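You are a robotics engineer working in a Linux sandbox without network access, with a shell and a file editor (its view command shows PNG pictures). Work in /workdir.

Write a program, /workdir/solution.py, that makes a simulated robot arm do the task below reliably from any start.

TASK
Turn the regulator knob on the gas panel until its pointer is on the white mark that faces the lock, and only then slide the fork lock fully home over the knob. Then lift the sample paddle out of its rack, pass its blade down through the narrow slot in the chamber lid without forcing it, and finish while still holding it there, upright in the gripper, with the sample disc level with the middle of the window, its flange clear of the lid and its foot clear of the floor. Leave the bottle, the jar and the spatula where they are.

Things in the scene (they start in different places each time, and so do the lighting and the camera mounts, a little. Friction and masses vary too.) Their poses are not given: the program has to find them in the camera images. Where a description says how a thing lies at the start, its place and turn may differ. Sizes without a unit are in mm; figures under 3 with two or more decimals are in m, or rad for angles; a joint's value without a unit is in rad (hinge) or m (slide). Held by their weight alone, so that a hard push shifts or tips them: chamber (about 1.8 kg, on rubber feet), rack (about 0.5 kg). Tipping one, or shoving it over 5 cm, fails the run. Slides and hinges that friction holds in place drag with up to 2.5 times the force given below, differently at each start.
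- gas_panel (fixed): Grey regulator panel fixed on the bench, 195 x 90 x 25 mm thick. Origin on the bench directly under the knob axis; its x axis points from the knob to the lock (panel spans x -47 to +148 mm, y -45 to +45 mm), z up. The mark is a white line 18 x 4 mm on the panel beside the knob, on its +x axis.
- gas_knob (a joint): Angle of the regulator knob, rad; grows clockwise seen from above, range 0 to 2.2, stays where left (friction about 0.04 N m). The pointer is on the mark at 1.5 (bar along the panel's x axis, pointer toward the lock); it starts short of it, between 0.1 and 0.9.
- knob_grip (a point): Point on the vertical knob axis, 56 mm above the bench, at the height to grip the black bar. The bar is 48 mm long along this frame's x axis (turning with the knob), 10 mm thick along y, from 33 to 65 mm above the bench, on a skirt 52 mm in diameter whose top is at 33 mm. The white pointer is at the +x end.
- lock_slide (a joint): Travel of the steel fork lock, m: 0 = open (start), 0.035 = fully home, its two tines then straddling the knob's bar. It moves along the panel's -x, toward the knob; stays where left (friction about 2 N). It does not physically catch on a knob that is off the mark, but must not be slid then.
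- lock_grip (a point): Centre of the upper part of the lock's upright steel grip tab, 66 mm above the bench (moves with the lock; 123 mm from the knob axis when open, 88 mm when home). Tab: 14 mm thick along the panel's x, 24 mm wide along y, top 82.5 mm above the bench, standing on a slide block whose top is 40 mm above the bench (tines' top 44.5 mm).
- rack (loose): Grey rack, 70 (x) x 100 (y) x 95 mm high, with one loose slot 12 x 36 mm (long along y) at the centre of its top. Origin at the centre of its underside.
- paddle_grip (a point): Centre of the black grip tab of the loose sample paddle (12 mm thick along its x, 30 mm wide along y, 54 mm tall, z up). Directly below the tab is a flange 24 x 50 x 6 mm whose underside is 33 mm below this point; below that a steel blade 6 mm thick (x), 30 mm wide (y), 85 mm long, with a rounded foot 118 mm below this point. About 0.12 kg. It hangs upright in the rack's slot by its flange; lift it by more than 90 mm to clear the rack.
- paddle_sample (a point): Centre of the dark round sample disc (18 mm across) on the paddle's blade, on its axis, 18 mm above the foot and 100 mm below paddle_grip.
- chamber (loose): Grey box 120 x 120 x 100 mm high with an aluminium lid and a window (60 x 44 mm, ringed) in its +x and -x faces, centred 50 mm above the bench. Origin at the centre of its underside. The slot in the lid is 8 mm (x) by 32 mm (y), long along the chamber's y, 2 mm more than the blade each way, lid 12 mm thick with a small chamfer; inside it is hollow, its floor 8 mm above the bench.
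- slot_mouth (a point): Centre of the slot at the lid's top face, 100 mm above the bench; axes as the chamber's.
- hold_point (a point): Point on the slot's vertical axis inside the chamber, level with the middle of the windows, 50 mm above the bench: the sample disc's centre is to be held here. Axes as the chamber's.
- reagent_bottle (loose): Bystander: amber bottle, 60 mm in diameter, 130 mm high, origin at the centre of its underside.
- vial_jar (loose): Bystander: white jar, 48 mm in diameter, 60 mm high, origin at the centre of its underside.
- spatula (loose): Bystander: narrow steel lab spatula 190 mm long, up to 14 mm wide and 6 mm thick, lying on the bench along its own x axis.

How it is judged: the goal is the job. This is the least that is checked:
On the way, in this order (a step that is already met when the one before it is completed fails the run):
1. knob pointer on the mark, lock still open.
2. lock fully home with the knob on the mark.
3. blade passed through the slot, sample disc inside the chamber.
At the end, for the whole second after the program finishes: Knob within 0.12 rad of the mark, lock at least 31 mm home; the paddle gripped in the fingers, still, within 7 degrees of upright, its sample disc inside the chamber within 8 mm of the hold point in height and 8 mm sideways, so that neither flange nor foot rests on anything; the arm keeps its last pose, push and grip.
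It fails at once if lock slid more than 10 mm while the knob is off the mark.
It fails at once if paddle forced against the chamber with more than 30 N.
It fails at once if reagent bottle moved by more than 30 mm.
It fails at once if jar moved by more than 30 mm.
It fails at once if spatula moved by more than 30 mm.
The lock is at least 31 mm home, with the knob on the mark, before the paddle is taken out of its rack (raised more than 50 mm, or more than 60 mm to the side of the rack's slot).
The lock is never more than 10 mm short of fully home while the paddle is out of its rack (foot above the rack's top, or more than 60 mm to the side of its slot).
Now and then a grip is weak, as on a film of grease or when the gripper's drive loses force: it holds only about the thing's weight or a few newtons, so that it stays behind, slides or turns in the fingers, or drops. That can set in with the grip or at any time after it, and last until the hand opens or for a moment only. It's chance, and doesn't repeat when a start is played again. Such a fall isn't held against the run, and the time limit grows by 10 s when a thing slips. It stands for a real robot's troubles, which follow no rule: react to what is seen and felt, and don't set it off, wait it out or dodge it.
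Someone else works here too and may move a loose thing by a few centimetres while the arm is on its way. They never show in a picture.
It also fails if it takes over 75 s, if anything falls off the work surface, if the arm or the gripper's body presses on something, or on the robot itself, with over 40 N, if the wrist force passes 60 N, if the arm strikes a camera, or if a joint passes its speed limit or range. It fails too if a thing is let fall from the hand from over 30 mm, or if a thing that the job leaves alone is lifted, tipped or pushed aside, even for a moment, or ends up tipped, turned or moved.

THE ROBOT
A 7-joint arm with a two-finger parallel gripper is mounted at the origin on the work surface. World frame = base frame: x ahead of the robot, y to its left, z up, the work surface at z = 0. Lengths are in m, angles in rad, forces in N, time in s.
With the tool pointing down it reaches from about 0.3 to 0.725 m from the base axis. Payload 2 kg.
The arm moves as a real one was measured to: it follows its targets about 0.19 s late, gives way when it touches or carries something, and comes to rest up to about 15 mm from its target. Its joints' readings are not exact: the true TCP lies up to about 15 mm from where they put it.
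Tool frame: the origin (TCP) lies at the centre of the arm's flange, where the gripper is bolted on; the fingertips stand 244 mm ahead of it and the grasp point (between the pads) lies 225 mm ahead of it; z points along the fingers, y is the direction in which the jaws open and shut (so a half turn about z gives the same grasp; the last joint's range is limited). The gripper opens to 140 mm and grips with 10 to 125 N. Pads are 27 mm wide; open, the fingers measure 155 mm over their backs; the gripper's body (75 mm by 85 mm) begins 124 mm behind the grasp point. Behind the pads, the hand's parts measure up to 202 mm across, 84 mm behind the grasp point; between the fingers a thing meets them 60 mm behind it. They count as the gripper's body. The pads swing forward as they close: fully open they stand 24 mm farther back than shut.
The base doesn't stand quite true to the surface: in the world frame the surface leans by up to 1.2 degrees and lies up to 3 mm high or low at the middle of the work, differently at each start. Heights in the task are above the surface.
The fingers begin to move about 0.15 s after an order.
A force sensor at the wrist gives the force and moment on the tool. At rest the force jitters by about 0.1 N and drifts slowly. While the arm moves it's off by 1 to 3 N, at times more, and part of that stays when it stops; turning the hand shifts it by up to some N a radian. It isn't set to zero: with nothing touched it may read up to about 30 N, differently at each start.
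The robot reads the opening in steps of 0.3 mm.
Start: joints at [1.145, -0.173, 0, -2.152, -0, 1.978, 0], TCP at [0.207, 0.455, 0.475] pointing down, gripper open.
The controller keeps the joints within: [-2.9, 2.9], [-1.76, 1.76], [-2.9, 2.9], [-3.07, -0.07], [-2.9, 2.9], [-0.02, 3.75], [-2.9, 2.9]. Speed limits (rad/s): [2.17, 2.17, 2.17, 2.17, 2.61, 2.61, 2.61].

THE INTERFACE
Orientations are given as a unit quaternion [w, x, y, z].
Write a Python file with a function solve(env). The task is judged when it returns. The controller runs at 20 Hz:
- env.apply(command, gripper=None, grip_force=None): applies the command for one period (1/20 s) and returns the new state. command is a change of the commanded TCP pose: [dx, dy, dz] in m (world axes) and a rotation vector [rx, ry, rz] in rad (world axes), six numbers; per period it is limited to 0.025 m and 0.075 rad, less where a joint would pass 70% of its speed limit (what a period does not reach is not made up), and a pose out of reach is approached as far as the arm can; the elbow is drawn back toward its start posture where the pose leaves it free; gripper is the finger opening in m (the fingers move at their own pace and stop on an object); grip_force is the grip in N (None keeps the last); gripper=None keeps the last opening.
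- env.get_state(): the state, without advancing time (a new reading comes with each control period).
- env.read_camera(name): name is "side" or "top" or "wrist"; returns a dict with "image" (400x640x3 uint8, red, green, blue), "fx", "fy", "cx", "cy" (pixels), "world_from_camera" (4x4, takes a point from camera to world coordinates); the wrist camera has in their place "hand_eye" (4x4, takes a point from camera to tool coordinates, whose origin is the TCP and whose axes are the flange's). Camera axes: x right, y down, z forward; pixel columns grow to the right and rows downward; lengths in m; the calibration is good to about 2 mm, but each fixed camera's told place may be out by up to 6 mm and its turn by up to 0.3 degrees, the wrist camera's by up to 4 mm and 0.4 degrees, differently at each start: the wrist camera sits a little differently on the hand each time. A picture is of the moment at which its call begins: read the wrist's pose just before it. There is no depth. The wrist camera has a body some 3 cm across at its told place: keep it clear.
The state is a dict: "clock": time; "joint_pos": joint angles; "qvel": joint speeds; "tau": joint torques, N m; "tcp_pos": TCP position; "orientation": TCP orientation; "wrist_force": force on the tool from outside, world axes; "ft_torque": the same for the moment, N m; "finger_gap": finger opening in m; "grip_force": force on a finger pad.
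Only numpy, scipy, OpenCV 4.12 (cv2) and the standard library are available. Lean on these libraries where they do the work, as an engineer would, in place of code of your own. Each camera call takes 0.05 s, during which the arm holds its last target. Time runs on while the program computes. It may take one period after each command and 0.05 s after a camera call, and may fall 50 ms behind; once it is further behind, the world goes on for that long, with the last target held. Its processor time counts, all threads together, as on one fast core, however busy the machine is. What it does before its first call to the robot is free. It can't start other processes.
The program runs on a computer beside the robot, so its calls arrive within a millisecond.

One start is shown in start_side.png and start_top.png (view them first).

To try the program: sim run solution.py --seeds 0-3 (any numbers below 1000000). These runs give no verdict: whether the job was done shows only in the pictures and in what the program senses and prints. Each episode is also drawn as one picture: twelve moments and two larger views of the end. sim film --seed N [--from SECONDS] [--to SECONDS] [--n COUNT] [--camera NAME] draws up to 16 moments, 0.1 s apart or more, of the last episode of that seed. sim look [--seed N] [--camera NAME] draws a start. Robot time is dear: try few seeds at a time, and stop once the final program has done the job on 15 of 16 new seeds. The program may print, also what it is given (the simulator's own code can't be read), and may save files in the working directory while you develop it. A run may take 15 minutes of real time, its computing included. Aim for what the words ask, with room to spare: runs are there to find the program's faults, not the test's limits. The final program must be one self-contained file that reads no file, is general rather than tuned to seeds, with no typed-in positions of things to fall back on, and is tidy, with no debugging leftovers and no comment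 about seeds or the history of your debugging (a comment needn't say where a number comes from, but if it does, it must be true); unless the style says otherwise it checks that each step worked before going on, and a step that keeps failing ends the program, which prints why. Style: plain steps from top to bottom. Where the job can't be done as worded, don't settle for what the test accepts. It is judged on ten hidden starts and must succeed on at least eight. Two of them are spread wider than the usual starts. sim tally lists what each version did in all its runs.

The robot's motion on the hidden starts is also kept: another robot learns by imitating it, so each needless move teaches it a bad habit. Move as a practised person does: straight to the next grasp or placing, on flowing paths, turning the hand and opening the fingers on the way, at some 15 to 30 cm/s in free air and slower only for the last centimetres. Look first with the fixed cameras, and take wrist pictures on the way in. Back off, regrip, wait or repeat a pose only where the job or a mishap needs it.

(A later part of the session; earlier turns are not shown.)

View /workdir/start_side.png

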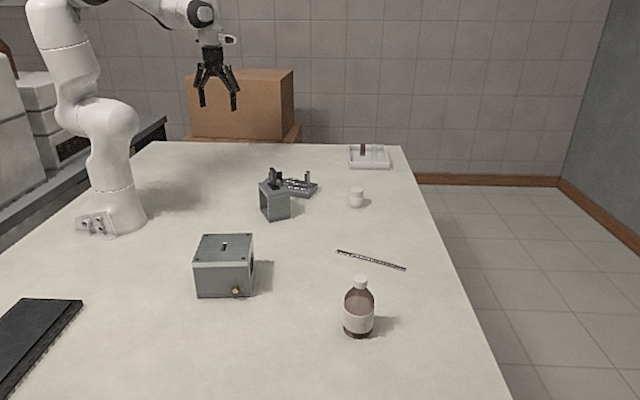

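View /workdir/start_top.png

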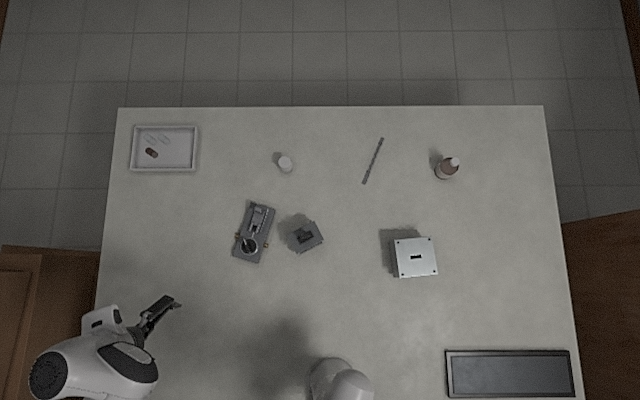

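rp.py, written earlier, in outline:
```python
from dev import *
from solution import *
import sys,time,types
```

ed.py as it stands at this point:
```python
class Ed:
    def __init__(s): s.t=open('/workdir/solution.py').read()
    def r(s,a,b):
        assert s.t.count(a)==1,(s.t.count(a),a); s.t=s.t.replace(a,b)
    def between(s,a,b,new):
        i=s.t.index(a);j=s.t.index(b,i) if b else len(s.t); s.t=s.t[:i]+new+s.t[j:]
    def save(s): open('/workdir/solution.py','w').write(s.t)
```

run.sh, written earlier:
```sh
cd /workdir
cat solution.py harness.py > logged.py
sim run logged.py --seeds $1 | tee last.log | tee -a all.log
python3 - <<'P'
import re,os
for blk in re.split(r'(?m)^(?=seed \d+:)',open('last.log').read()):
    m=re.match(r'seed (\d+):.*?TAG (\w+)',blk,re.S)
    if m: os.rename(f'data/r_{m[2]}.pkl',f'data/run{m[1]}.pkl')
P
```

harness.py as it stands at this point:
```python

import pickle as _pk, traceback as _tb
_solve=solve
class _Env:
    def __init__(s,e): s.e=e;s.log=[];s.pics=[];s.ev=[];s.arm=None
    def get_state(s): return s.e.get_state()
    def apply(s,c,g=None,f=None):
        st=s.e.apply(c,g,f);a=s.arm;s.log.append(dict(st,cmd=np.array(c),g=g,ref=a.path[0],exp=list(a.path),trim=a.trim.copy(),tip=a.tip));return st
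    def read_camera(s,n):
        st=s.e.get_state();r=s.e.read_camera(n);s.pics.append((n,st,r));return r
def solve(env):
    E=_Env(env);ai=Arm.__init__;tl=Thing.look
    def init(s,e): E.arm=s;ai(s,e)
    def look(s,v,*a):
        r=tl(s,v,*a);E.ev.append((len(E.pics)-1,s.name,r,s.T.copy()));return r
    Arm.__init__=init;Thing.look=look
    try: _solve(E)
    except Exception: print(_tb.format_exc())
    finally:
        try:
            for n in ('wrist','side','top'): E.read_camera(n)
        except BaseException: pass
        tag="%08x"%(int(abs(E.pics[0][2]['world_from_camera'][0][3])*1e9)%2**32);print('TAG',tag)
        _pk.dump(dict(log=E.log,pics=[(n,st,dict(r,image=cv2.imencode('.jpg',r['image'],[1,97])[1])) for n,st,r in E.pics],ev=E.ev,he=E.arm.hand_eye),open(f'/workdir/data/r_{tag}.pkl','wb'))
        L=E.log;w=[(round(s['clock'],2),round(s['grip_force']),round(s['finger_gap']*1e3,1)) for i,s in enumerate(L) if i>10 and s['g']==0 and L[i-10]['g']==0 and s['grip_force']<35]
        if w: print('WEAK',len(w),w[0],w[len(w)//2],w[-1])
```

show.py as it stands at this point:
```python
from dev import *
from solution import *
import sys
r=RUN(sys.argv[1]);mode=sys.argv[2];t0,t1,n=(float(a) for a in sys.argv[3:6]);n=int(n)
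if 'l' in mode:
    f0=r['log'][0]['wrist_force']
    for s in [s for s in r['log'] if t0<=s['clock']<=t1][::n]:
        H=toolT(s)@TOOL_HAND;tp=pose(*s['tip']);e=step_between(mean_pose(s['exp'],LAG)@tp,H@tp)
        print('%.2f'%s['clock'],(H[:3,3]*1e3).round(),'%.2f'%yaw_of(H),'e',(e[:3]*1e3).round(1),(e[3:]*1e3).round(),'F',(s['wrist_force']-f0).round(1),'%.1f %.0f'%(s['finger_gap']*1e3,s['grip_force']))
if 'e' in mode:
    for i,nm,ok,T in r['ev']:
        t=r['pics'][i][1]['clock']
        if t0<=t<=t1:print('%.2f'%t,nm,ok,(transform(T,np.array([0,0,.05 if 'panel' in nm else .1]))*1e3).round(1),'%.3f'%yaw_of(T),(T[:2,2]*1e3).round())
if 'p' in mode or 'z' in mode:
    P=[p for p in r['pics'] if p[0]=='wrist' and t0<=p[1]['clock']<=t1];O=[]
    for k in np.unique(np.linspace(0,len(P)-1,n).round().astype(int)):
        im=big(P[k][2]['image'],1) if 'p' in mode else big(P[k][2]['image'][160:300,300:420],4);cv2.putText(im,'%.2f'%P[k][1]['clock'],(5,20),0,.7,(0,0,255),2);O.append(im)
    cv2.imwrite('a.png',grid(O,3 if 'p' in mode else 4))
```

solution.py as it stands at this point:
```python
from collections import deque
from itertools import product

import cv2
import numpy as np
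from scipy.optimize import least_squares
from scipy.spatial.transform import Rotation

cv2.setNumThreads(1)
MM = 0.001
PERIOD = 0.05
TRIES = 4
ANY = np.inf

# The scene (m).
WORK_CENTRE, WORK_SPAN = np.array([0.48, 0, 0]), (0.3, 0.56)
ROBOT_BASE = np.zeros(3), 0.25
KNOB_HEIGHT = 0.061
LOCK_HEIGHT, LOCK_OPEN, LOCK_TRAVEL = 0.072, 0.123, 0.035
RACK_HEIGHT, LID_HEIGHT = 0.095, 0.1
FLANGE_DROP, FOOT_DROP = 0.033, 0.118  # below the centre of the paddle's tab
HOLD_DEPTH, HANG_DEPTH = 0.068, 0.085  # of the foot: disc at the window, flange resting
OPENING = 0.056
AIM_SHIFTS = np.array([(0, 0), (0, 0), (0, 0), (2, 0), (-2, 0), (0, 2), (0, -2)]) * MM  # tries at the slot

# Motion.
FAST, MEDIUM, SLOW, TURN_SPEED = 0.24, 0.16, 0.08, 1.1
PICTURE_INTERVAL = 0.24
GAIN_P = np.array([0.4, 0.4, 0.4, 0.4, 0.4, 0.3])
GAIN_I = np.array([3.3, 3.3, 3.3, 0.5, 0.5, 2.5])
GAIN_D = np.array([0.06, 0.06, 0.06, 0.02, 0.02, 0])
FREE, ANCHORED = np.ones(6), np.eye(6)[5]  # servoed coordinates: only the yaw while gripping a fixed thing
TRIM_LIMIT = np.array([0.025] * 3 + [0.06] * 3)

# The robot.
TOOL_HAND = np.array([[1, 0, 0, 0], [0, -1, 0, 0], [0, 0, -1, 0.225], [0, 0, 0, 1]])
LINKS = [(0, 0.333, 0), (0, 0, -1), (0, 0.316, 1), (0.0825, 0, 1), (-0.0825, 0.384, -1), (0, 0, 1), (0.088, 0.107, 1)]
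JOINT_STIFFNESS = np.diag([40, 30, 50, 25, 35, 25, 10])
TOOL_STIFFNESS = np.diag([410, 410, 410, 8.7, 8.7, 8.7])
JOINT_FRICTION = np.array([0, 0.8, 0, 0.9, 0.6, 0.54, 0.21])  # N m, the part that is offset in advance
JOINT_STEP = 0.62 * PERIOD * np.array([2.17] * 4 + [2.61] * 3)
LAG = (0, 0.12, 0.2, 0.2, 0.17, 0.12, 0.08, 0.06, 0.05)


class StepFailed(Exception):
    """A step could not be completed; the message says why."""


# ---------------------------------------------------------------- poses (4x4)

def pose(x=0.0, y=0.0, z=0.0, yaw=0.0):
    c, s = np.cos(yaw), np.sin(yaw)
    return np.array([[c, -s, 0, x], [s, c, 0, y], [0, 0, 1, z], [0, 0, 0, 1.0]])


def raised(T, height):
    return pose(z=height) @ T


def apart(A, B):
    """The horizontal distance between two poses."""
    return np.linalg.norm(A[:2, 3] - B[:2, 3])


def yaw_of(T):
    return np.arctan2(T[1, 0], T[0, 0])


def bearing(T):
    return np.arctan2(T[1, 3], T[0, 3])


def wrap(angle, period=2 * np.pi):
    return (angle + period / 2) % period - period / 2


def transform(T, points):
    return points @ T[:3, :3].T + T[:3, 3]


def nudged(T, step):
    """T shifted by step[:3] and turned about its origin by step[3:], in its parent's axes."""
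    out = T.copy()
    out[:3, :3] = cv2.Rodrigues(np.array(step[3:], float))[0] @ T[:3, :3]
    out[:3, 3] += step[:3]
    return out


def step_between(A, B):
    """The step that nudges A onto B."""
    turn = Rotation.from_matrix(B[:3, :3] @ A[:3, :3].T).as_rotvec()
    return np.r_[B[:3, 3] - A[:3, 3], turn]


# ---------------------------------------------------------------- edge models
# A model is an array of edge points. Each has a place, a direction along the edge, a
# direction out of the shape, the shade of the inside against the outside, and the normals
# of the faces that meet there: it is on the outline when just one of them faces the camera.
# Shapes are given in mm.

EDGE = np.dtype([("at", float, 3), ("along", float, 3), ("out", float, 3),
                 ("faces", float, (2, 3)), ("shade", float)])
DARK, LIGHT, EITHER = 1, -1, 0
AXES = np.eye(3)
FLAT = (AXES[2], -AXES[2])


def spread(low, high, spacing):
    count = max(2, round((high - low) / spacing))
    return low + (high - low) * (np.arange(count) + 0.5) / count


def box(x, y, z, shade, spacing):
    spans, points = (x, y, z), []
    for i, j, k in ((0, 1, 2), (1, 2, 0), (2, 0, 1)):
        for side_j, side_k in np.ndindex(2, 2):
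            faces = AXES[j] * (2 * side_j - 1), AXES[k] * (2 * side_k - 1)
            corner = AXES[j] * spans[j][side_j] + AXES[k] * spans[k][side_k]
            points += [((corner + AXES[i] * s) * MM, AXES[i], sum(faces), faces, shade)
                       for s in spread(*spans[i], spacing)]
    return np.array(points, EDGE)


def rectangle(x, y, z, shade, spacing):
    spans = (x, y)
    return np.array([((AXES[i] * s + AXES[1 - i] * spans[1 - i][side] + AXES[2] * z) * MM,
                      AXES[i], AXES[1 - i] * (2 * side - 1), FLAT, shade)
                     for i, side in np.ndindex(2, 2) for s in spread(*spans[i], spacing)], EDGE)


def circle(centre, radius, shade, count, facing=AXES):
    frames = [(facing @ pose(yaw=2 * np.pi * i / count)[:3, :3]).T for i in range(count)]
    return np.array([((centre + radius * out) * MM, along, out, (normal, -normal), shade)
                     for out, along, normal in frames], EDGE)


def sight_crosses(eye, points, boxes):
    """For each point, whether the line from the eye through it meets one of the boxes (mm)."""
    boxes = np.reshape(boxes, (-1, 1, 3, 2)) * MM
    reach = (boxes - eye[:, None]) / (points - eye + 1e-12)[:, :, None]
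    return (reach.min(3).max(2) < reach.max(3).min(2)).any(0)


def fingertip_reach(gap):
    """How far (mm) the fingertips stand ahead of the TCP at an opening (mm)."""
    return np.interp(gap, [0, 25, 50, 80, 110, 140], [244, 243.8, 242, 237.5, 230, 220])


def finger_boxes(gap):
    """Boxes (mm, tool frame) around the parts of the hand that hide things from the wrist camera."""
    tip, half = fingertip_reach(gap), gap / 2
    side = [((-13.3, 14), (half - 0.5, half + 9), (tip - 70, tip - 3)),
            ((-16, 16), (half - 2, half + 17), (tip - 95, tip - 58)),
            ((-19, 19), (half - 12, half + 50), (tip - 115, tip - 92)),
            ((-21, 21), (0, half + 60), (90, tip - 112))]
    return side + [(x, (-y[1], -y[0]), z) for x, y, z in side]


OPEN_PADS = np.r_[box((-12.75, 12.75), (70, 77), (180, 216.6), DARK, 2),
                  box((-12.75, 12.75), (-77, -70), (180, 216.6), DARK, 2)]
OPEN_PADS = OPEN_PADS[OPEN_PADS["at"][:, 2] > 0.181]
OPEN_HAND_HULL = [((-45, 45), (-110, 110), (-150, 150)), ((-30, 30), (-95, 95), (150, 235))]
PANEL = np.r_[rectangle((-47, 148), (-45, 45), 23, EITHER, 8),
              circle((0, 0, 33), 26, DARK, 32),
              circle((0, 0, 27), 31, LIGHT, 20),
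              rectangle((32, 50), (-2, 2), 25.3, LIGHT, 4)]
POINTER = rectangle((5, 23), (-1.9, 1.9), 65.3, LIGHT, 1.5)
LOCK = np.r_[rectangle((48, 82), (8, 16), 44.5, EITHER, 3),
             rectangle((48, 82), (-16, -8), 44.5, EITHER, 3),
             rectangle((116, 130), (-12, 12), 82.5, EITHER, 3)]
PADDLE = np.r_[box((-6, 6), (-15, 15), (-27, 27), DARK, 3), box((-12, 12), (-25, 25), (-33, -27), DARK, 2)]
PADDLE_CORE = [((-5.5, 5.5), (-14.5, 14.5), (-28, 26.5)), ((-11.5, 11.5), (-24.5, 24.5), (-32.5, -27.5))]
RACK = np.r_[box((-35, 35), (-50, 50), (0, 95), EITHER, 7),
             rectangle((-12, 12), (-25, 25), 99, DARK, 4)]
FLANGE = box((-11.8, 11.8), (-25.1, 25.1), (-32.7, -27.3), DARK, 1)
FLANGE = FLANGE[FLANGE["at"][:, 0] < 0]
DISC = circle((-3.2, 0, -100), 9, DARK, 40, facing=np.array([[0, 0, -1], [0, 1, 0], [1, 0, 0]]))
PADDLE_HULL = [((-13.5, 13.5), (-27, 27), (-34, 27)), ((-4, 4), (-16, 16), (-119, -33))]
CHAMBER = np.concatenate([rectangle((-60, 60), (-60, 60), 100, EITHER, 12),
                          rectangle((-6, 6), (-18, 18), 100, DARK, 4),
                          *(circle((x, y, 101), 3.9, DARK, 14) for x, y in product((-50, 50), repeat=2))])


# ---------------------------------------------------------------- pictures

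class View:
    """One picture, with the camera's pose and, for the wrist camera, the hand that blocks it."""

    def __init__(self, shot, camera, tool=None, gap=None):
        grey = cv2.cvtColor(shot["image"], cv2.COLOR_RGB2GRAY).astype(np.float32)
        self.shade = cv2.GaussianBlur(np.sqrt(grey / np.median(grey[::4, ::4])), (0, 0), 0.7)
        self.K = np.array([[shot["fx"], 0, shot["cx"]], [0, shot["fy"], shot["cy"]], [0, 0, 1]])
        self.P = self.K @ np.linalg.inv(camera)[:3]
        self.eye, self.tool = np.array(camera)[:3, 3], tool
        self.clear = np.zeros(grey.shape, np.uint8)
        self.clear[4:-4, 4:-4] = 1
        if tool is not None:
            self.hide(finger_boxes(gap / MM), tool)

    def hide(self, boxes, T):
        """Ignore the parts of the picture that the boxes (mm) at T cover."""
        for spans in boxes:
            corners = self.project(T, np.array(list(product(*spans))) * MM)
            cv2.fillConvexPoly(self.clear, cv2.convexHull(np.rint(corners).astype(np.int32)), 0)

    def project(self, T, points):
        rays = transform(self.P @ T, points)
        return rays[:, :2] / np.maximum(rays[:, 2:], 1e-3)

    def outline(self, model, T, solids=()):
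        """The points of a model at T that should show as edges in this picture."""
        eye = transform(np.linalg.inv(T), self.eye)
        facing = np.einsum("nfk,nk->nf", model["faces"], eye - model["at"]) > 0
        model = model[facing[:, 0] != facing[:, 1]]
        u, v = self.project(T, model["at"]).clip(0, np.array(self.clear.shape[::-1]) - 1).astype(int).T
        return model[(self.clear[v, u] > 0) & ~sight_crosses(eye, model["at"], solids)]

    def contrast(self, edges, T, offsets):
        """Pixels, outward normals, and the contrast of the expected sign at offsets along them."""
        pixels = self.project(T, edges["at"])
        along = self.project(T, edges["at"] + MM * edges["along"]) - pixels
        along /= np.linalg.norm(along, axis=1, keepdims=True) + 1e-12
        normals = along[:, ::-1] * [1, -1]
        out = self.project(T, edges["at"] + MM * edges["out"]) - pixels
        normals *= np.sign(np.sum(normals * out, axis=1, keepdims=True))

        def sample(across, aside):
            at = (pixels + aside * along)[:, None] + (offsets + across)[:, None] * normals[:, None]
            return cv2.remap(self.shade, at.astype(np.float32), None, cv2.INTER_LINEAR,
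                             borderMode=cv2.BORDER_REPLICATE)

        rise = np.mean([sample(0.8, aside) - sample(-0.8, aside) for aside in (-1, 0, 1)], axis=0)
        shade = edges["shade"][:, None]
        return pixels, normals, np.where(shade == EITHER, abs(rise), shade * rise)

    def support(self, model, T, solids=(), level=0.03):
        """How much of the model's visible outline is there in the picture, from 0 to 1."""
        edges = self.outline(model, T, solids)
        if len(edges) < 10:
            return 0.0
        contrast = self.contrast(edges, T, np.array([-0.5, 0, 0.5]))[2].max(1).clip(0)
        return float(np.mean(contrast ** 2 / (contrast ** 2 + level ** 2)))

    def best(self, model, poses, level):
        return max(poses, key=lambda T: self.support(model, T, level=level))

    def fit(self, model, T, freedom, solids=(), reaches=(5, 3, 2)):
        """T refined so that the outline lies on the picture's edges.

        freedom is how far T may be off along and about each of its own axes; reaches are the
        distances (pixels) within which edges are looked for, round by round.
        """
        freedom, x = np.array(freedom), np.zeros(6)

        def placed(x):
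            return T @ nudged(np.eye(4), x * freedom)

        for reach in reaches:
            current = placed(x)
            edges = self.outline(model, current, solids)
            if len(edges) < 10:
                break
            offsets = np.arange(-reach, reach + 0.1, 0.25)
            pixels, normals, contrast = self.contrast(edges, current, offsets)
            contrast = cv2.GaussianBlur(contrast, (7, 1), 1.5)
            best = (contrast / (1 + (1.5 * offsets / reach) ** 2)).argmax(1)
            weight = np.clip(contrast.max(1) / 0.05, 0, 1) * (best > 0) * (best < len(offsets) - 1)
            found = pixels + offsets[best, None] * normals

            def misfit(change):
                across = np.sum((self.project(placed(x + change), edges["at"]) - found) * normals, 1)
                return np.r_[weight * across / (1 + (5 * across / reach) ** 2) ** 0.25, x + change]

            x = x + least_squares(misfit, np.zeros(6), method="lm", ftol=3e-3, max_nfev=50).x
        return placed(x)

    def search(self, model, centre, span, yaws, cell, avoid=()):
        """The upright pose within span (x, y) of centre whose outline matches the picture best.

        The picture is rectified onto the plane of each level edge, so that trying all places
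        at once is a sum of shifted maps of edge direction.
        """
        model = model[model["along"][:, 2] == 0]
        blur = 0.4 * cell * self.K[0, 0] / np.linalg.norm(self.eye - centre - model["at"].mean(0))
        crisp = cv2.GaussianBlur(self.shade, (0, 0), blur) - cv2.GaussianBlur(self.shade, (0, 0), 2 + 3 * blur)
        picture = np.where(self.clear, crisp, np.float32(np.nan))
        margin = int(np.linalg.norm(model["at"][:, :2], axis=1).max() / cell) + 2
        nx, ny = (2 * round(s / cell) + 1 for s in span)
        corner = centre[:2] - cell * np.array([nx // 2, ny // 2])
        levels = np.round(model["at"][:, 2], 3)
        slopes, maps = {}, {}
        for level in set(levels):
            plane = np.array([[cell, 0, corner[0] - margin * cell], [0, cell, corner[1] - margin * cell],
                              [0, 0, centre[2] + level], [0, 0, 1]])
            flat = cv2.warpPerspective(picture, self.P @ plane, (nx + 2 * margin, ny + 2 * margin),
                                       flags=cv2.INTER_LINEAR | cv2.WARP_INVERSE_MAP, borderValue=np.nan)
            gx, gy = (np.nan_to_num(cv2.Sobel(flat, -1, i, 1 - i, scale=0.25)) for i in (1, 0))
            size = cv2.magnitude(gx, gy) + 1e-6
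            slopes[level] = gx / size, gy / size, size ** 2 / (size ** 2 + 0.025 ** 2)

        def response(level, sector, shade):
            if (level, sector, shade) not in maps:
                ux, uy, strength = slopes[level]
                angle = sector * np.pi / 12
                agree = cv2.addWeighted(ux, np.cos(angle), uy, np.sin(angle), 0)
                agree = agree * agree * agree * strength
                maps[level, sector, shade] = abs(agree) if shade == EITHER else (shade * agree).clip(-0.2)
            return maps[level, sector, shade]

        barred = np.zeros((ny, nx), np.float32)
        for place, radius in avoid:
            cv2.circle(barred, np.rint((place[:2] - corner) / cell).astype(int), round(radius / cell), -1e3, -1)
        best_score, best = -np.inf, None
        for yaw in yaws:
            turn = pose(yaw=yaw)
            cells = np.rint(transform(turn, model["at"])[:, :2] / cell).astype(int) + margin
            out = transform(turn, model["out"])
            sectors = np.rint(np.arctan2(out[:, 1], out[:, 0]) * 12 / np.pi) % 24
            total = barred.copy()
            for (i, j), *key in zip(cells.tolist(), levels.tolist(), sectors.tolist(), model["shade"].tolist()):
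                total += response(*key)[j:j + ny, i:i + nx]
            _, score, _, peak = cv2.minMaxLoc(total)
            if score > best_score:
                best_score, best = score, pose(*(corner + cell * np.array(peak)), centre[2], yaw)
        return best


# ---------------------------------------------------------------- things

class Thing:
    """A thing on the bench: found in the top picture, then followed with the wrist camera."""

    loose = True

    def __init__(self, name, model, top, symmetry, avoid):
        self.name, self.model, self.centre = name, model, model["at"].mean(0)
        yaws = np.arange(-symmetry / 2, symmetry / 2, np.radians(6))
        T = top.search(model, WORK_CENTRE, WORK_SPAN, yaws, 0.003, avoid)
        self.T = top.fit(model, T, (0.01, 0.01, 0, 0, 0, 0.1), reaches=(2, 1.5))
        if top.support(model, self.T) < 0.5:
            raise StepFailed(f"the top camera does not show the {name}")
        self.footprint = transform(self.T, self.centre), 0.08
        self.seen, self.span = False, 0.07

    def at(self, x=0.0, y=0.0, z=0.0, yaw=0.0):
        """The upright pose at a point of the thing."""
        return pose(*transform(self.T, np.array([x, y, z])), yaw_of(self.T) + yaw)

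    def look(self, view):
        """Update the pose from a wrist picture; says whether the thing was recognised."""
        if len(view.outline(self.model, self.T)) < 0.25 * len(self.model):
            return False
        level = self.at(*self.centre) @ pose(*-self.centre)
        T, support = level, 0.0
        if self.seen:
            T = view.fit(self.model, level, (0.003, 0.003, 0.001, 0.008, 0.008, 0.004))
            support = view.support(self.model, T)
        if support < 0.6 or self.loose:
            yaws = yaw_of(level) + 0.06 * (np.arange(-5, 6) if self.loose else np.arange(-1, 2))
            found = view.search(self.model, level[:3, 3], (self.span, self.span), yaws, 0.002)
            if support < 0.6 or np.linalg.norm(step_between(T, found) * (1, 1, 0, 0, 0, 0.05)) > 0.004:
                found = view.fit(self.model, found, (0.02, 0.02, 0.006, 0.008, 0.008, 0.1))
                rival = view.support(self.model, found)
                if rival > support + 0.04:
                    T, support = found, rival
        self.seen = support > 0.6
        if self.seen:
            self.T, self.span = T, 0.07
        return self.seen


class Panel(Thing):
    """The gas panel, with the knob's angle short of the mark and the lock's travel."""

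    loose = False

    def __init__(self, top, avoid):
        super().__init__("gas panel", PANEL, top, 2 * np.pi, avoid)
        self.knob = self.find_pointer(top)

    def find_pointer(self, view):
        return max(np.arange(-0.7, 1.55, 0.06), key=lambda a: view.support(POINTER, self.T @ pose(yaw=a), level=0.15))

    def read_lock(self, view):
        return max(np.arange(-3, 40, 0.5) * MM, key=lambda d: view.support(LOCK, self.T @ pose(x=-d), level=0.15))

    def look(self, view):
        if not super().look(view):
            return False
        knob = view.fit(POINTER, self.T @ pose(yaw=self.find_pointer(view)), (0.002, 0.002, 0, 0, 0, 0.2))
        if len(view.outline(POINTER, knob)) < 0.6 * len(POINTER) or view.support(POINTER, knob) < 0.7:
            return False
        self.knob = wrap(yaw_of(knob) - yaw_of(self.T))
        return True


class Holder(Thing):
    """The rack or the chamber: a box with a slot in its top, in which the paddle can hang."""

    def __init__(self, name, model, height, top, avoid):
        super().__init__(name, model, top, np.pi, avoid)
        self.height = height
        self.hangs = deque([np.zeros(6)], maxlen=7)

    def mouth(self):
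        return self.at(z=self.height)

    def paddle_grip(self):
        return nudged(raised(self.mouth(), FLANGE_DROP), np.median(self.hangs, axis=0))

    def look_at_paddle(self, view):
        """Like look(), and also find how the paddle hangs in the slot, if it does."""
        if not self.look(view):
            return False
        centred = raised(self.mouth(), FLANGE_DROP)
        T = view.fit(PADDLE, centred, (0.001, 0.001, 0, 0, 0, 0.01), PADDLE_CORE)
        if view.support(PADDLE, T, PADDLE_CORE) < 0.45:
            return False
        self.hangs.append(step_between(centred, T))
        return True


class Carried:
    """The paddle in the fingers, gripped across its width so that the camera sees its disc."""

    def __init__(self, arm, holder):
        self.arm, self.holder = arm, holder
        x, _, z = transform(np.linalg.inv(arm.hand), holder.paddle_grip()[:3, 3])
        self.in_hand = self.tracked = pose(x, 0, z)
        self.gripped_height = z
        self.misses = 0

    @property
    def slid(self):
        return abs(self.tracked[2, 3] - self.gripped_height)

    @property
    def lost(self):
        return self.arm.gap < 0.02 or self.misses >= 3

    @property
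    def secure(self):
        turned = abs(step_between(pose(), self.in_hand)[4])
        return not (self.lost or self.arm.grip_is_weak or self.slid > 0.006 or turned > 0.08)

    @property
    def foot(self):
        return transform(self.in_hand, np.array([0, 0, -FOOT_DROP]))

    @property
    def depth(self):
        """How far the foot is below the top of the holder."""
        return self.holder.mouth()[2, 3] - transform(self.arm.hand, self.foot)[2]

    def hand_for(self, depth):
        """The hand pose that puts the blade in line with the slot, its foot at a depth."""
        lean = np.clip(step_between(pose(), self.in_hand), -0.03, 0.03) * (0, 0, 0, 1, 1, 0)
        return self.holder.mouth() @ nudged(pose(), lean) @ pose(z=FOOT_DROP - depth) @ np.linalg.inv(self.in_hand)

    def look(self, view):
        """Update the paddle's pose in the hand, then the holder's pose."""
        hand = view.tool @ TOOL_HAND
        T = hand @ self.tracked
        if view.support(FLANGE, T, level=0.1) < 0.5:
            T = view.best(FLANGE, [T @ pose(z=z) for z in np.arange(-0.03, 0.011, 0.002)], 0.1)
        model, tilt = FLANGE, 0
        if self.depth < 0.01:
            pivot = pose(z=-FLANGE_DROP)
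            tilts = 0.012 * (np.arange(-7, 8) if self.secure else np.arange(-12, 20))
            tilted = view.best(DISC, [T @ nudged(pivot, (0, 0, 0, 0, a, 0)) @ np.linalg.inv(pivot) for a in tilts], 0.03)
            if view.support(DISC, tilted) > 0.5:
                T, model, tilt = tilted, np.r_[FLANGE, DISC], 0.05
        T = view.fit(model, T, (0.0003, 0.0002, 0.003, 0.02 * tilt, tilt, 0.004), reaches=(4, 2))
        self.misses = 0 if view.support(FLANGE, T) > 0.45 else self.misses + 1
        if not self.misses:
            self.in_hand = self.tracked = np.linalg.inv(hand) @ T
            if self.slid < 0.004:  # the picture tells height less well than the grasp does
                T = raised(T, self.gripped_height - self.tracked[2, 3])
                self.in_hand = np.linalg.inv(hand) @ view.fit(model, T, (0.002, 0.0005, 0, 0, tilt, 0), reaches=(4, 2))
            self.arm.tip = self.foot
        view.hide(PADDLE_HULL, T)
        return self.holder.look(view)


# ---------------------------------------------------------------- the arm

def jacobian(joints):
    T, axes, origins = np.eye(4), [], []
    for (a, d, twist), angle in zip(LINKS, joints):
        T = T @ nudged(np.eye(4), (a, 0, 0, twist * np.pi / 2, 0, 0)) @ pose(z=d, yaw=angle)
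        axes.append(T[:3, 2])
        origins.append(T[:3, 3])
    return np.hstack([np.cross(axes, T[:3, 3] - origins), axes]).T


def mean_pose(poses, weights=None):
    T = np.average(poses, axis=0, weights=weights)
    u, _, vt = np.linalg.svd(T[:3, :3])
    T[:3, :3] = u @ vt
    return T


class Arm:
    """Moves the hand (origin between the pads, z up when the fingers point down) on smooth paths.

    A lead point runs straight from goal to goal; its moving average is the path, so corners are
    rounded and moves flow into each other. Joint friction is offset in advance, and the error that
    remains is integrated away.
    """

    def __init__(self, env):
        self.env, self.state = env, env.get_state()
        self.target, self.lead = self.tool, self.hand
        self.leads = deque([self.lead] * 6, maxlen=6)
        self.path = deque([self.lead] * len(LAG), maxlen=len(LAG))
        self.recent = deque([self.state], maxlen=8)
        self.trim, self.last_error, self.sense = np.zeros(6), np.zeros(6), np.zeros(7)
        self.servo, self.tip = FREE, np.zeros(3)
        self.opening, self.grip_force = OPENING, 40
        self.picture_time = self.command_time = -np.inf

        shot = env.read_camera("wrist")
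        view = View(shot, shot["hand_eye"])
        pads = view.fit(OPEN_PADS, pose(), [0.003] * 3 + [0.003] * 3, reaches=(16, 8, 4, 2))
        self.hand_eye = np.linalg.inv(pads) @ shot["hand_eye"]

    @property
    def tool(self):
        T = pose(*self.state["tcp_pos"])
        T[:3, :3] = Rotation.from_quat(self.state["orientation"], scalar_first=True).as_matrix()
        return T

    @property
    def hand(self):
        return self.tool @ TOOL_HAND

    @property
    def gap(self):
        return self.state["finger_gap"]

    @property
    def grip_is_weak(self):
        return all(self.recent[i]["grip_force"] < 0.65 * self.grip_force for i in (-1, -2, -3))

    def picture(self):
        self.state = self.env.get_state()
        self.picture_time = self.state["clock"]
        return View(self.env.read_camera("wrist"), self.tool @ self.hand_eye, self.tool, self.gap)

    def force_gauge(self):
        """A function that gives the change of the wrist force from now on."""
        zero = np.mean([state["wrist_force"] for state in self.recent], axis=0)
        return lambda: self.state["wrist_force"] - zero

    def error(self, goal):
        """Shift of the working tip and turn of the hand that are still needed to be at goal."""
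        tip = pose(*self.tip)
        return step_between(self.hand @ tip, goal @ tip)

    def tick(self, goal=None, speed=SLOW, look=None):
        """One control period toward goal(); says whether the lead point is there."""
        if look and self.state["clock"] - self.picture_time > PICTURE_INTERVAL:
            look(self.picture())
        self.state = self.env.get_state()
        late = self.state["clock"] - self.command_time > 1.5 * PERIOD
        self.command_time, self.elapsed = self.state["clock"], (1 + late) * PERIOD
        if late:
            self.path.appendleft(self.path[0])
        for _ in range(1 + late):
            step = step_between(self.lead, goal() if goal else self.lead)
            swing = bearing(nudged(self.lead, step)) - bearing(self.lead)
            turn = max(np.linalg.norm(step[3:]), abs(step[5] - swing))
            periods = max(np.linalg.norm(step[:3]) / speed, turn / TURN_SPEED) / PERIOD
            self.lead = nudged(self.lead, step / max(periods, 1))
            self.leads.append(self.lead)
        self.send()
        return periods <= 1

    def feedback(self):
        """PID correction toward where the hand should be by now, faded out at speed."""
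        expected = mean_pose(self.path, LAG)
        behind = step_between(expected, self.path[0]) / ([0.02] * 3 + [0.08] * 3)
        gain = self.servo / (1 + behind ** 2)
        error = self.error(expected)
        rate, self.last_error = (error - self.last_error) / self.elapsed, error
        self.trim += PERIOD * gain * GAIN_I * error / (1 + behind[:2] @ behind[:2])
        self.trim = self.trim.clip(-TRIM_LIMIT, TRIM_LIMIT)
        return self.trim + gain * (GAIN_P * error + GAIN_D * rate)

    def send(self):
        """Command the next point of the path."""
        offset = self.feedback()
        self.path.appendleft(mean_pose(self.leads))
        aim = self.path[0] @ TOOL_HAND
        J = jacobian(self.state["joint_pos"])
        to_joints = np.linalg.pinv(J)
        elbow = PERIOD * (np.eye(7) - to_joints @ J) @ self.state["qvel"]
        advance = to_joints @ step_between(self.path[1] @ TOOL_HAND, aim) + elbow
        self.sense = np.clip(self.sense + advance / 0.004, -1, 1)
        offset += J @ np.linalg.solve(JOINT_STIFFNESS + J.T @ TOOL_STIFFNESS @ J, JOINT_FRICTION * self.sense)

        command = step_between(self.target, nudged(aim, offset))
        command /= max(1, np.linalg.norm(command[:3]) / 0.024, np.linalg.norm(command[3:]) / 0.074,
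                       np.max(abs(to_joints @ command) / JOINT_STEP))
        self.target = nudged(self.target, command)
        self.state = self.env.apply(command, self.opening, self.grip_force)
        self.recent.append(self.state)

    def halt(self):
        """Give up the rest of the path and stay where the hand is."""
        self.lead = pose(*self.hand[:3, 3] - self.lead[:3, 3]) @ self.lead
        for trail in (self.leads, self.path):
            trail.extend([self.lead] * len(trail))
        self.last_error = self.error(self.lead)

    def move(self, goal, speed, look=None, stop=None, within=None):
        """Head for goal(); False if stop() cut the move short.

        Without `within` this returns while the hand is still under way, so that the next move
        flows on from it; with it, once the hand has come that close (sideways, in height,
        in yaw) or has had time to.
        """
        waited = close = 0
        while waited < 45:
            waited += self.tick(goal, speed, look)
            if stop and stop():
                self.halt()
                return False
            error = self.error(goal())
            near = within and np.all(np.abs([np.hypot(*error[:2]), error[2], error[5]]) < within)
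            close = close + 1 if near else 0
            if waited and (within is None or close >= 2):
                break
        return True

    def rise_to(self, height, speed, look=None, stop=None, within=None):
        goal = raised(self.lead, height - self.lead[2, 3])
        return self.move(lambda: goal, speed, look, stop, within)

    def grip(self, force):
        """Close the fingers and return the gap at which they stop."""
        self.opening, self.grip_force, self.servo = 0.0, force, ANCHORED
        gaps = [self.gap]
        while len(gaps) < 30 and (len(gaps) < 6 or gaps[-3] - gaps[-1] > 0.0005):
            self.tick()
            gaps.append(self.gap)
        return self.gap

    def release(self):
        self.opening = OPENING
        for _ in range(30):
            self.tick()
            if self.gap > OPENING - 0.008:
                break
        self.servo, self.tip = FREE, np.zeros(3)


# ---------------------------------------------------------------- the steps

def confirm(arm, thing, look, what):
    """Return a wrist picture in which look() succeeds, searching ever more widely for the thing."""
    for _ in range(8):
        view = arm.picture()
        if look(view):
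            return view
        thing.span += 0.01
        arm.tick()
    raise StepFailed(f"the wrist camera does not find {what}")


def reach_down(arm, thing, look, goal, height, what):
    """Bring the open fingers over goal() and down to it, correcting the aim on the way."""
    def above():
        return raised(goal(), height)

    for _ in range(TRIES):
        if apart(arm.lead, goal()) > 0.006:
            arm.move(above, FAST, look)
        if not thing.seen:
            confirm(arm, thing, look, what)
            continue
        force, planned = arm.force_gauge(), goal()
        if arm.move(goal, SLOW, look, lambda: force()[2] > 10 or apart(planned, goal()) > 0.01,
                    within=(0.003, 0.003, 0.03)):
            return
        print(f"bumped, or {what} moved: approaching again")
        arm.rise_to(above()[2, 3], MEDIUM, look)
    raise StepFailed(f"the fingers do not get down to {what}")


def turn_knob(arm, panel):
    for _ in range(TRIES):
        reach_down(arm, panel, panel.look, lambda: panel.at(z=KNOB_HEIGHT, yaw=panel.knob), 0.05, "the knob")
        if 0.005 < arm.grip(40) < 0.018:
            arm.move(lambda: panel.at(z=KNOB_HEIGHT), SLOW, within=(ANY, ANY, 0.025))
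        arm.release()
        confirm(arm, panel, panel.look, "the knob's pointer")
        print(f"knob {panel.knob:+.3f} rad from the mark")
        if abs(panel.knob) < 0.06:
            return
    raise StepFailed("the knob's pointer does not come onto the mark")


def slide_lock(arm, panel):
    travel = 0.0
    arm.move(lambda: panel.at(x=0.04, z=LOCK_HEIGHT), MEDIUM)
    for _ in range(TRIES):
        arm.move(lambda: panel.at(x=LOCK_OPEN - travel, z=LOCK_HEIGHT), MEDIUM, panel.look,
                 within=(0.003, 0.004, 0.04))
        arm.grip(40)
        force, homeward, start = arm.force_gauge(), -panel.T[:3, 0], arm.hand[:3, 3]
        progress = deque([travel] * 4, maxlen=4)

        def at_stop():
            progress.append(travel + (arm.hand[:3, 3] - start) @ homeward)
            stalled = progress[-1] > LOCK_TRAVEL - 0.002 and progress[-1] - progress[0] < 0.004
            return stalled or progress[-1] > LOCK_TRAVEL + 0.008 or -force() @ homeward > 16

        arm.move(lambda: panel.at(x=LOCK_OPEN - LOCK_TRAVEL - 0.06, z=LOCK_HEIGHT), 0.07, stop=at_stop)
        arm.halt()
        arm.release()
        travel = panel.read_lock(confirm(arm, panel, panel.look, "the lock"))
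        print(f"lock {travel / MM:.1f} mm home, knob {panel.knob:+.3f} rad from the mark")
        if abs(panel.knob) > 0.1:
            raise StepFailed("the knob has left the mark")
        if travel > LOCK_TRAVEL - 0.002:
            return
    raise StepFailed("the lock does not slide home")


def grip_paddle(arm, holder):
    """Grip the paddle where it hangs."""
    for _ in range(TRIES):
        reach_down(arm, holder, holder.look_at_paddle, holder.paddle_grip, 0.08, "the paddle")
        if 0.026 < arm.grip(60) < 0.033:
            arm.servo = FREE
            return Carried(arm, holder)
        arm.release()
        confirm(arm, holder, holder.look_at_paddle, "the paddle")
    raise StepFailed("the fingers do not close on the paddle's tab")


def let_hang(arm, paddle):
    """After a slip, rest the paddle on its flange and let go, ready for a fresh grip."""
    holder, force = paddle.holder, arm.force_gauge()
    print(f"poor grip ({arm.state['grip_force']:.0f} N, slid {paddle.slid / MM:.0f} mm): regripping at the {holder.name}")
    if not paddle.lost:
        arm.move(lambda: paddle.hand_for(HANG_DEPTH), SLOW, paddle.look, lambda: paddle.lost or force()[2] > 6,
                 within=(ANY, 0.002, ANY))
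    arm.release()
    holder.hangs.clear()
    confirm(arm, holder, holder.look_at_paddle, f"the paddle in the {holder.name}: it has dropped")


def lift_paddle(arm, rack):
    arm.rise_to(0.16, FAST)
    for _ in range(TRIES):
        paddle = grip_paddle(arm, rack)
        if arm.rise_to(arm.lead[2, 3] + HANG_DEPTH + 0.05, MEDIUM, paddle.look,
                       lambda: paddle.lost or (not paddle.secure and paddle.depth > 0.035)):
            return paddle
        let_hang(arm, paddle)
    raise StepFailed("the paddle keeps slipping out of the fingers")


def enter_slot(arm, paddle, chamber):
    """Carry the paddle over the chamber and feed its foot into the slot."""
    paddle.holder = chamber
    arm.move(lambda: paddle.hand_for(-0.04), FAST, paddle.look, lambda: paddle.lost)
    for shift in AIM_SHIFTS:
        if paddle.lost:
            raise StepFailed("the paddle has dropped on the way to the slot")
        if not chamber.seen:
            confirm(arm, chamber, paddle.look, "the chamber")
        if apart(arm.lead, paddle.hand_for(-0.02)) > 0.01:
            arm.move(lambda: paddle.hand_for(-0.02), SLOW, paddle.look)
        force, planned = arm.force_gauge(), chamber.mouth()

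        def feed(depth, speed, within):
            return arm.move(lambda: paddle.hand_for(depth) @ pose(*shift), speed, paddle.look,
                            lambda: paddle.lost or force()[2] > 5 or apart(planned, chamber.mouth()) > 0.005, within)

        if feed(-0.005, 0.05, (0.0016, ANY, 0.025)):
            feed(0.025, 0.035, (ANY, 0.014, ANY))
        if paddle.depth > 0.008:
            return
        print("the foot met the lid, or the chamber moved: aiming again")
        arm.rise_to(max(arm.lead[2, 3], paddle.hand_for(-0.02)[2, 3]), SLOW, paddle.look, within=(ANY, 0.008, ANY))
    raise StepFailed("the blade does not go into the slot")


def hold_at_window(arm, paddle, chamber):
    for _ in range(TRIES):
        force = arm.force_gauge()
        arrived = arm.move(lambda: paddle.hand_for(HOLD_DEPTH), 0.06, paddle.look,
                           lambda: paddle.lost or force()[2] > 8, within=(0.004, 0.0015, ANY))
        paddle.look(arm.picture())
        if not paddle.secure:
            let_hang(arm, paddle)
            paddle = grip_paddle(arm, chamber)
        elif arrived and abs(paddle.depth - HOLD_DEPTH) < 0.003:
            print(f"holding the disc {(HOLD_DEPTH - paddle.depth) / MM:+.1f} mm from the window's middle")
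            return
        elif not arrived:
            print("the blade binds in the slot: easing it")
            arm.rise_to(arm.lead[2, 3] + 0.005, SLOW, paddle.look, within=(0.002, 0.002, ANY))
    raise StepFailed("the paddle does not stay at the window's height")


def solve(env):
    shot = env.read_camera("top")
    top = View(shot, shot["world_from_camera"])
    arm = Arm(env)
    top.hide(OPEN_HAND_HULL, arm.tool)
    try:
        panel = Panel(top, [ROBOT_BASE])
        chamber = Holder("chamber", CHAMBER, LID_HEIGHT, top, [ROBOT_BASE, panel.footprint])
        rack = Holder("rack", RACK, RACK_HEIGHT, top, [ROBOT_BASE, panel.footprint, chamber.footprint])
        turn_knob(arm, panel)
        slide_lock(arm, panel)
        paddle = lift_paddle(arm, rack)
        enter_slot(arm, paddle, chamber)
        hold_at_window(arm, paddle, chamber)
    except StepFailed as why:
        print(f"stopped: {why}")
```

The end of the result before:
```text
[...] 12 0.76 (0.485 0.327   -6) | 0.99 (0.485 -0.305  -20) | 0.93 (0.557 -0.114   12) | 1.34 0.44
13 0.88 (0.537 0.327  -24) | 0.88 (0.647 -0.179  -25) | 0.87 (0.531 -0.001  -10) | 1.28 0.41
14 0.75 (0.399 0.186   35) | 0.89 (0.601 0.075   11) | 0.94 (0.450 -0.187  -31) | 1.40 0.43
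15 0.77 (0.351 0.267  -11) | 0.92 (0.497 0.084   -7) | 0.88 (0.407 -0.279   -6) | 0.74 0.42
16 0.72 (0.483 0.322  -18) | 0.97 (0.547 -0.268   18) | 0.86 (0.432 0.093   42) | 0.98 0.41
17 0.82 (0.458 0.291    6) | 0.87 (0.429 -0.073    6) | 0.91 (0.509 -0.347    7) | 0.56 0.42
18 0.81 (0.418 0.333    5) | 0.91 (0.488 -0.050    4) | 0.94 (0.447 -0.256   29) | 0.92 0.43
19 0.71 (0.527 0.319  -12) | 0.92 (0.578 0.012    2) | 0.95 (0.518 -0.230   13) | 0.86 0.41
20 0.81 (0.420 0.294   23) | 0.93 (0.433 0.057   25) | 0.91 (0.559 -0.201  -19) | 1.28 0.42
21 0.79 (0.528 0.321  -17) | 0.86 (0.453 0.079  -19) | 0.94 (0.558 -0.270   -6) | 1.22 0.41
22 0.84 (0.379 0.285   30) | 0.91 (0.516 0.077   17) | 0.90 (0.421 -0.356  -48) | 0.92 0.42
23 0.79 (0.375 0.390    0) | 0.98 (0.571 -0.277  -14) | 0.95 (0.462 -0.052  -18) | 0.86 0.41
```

```bash
cd /workdir; cat > t4.py <<'E'
from rp import *
O=[]
for sd in (6,7):
    r=RUN(sd)
    for t in (13.3,14.6,15.6):
        n,s,w=min(r['pics'],key=lambda p:abs(p[1]['clock']-t));v=View(w,toolT(s)@r['he'],toolT(s),s['finger_gap']);H=v.tool@TOOL_HAND
        T=v.fit(FLANGE,H,(.003,.001,0,0,0,.01));T2=v.fit(FLANGE,T,(.003,.001,.01,0,0,.01));print((np.linalg.inv(H)@T)[:3,3]*1e3,(np.linalg.inv(H)@T2)[:3,3]*1e3)
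        im=w['image'].copy();im[v.clear==0,2]+=25;im=big(im,8);draw(im,v,FLANGE,T,8);O.append(im[195*8:240*8,310*8:425*8])
cv2.imwrite('a.png',grid(O,2))
E
python3 t4.py
```

View /workdir/a.png

```text
[-0.3729 -0.3055  0.    ] [ 0.2431 -0.188  -2.569 ]
[ 0.9164 -0.1349  0.    ] [ 1.0649 -0.1259 -0.2982]
[ 0.8593 -0.1449  0.    ] [ 1.1627 -0.1084 -0.8514]
[1.0644 0.1959 0.    ] [ 1.2103  0.2228 -0.5091]
[1.782  0.3185 0.    ] [1.7589 0.3568 0.1715]
[1.6591 0.3517 0.    ] [ 1.792   0.3871 -0.0075]
```

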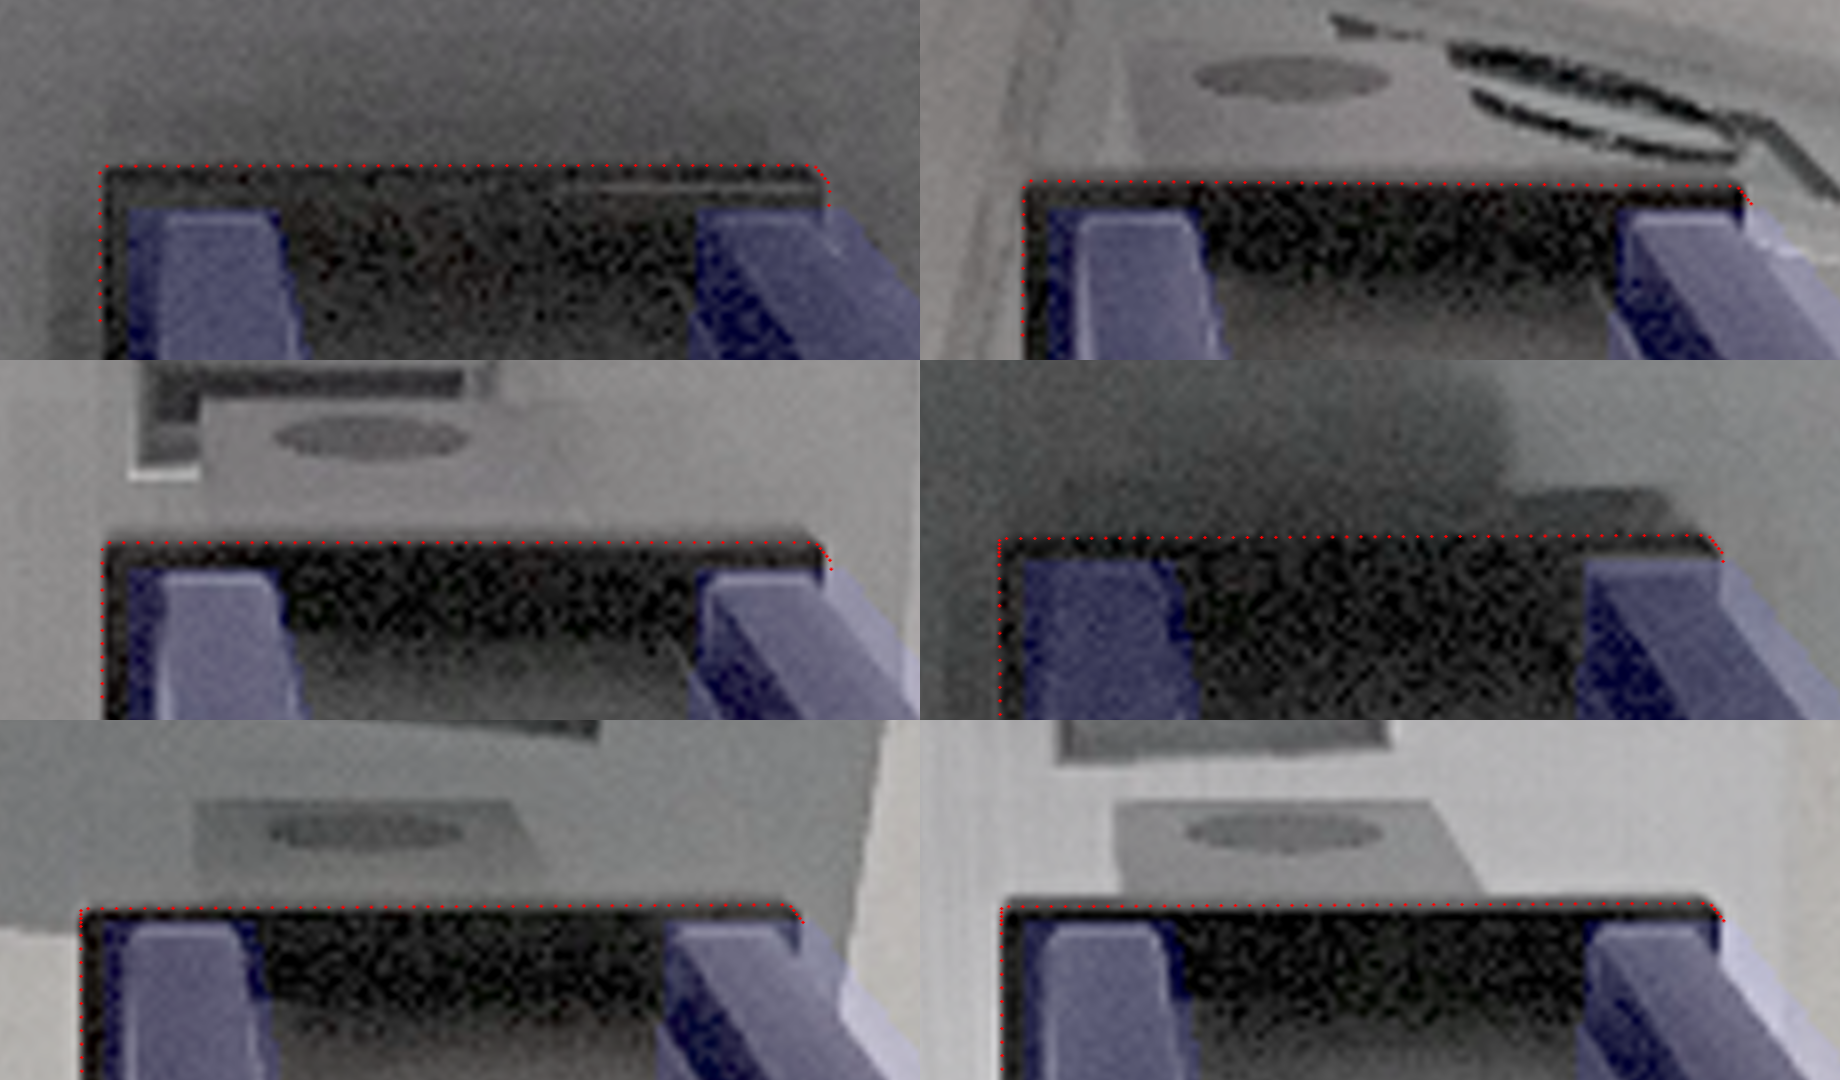

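```bash
cd /workdir; export OMP_NUM_THREADS=1 OPENBLAS_NUM_THREADS=1; python3 - <<'E'
from ed import Ed
e=Ed()
e.r("(-11.8, 11.8), (-25.1, 25.1), (-32.7, -27.3)","(-11.6, 11.6), (-24.9, 24.9), (-30, -27.3)")
e.r("(0.0003, 0.0002, 0.003,","(0.0012, 0.0003, 0.004,")
e.r("half + 9), (tip - 70","half + 8), (tip - 70")
e.save()
s=open('harness.py').read()
s=s.replace("    Arm.__init__=init;","""    cl=Carried.look
    def clook(s,v):
        r=cl(s,v);E.ev.append((len(E.pics)-1,'held d%.0f trk%.1f m%d %s'%(s.depth*1e3,(s.tracked[2,3]-s.gripped_height)*1e3,s.misses,(step_between(pose(),s.in_hand)*1e3).round(1)),None,s.in_hand));return r
    Carried.look=clook
    Arm.__init__=init;""").replace("        if w: print","""        z=[float(e[1].split('trk')[1].split()[0]) for e in E.ev if 'held' in e[1]]
        if z: print('trk',min(z),max(z),[e[1] for e in E.ev if 'held' in e[1]][-1])
        if w: print""")
open('harness.py','w').write(s)
s=open('show.py').read().replace("        if t0<=t<=t1:print","        if t0<=t<=t1 and ok is None:print('%.2f'%t,nm)\n        elif t0<=t<=t1:print");open('show.py','w').write(s)
E
python3 rp.py 6 7 | grep held | awk 'NR%5==1'; bash run.sh 2,3,8-11 | grep -v -e drawn -e TAG -e printed
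```

```text
13.37 held 1 d 84 [-1.1 -0.4 -0.4 -0.  -0.   0.3] foot [  -1.1   -0.4 -118.4] fl 0.96 0.70 disc 0.07 26ms
14.62 held 0 d -47 [ 0.3 -0.4 -0.4 -0.3  1.8 -5.7] foot [   0.1   -0.4 -118.4] fl 0.99 0.87 disc 0.90 13ms
15.87 held 1 d -6 [ 0.3 -0.4 -0.4 -0.7  1.8 -5.1] foot [   0.1   -0.5 -118.4] fl 0.99 0.87 disc 0.87 30ms
17.12 held 1 d 25 [ 0.4 -0.3 -0.4 -1.   4.8 -3.1] foot [  -0.2   -0.4 -118.4] fl 0.99 0.86 disc 0.86 25ms
13.50 held 1 d 85 [ 0.2 -0.   0.5  0.  -0.  -0. ] foot [   0.2   -0.  -117.5] fl 0.92 0.57 disc 0.05 26ms
14.75 held 1 d -40 [ -0.2   0.2   0.5   0.2 -35.1   2.3] foot [   3.9    0.2 -117.4] fl 0.99 0.89 disc 0.87 30ms
16.00 held 1 d -19 [ -0.2   0.2   0.5   0.5 -35.7   3.5] foot [   4.     0.3 -117.4] fl 0.99 0.94 disc 0.88 30ms
17.25 held 1 d -5 [ -0.4   0.2   0.5   0.7 -39.7   3.8] foot [   4.3    0.3 -117.4] fl 0.99 0.93 disc 0.78 29ms
18.50 held 1 d 15 [ -0.1   0.2   0.5   0.8 -31.2   4.4] foot [   3.6    0.3 -117.4] fl 0.99 0.93 disc 0.85 24ms
22.35 held 1 d 85 [ -0.3   0.2   0.5   0.8 -31.2   3.5] foot [   3.4    0.3 -117.4] fl 0.98 0.86 disc 0.07 24ms
seed 2: ran (18.71 s, 0.41 s of it while the program computed)
  peaks (forces smoothed over 0.04 s; joint_speed as a share of its limit): {'wrist_N': 11.33, 'joint_speed': 0.41}
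    knob -0.007 rad from the mark
    lock 35.0 mm home, knob +0.008 rad from the mark
    holding the disc -0.2 mm from the window's middle
    trk -1.2 1.4 held d68 trk-0.5 m0 [ -0.4   0.1   0.3   0.4 -27.   21.2]
seed 3: ran (25.12 s, 0.52 s of it while the program computed)
  peaks (forces smoothed over 0.04 s; joint_speed as a share of its limit): {'wrist_N': 20.6, 'joint_speed': 0.44}; upsets: ['chamber was moved 25 mm at 15.6 s']
    knob +0.016 rad from the mark
    lock 36.0 mm home, knob -0.001 rad from the mark
    poor grip (59 N, slid 8 mm): regripping at the rack
    the foot met the lid, or the chamber moved: aiming again
    poor grip (59 N, slid 12 mm): regripping at the chamber
    stopped: the wrist camera does not find the paddle in the chamber: it has dropped
    trk -13.9 7.9 held d24 trk-12.4 m0 [ 16.5  -0.   -9.5   0.  615.3  11.1]
    WEAK 3 (13.46, 0, 55.9) (13.51, 0, 55.9) (13.56, 0, 55.9)
seed 8: ran (20.32 s, 0.47 s of it while the program computed)
  peaks (forces smoothed over 0.04 s; joint_speed as a share of its limit): {'wrist_N': 12.48, 'joint_speed': 0.47}
    knob +0.005 rad from the mark
    lock 35.0 mm home, knob +0.001 rad from the mark
    holding the disc +0.0 mm from the window's middle
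    trk -2.2 0.8 held d68 trk-1.8 m0 [  0.2  -0.2  -0.3   0.2 -10.9 -10.4]
seed 9: ran (23.95 s, 0.5 s of it while the program computed)
  peaks (forces smoothed over 0.04 s; joint_speed as a share of its limit): {'wrist_N': 11.41, 'joint_speed': 0.41}; upsets: ['chamber was moved 22 mm at 10.9 s']
    knob +0.011 rad from the mark
    lock 34.5 mm home, knob +0.015 rad from the mark
    poor grip (63 N, slid 6 mm): regripping at the chamber
    holding the disc +0.0 mm from the window's middle
    trk -6.3 0.9 held d68 trk0.9 m0 [-1.1 -0.3 -0.3 -0.   0.   3.9]
    WEAK 1 (18.55, 11, 29.7) (18.55, 11, 29.7) (18.55, 11, 29.7)
seed 10: ran (18.68 s, 0.43 s of it while the program computed)
  peaks (forces smoothed over 0.04 s; joint_speed as a share of its limit): {'wrist_N': 12.21, 'joint_speed': 0.51}
    knob +0.001 rad from the mark
    lock 35.5 mm home, knob +0.005 rad from the mark
    holding the disc +0.1 mm from the window's middle
    trk -5.1 2.0 held d68 trk-1.5 m0 [ 1.4 -0.   0.9  0.2 58.7 -0.6]
seed 11: ran (24.42 s, 0.42 s of it while the program computed)
  peaks (forces smoothed over 0.04 s; joint_speed as a share of its limit): {'wrist_N': 12.9, 'joint_speed': 0.42}
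    knob +0.005 rad from the mark
    lock 36.0 mm home, knob -0.000 rad from the mark
    poor grip (59 N, slid 8 mm): regripping at the rack
    holding the disc +0.3 mm from the window's middle
    trk -5.3 8.4 held d68 trk-4.1 m0 [ -0.2  -0.1  -8.    0.9 -13.6   2.7]
    WEAK 5 (16.07, 0, 55.9) (16.18, 0, 55.9) (18.32, 10, 29.7)
6 run
```

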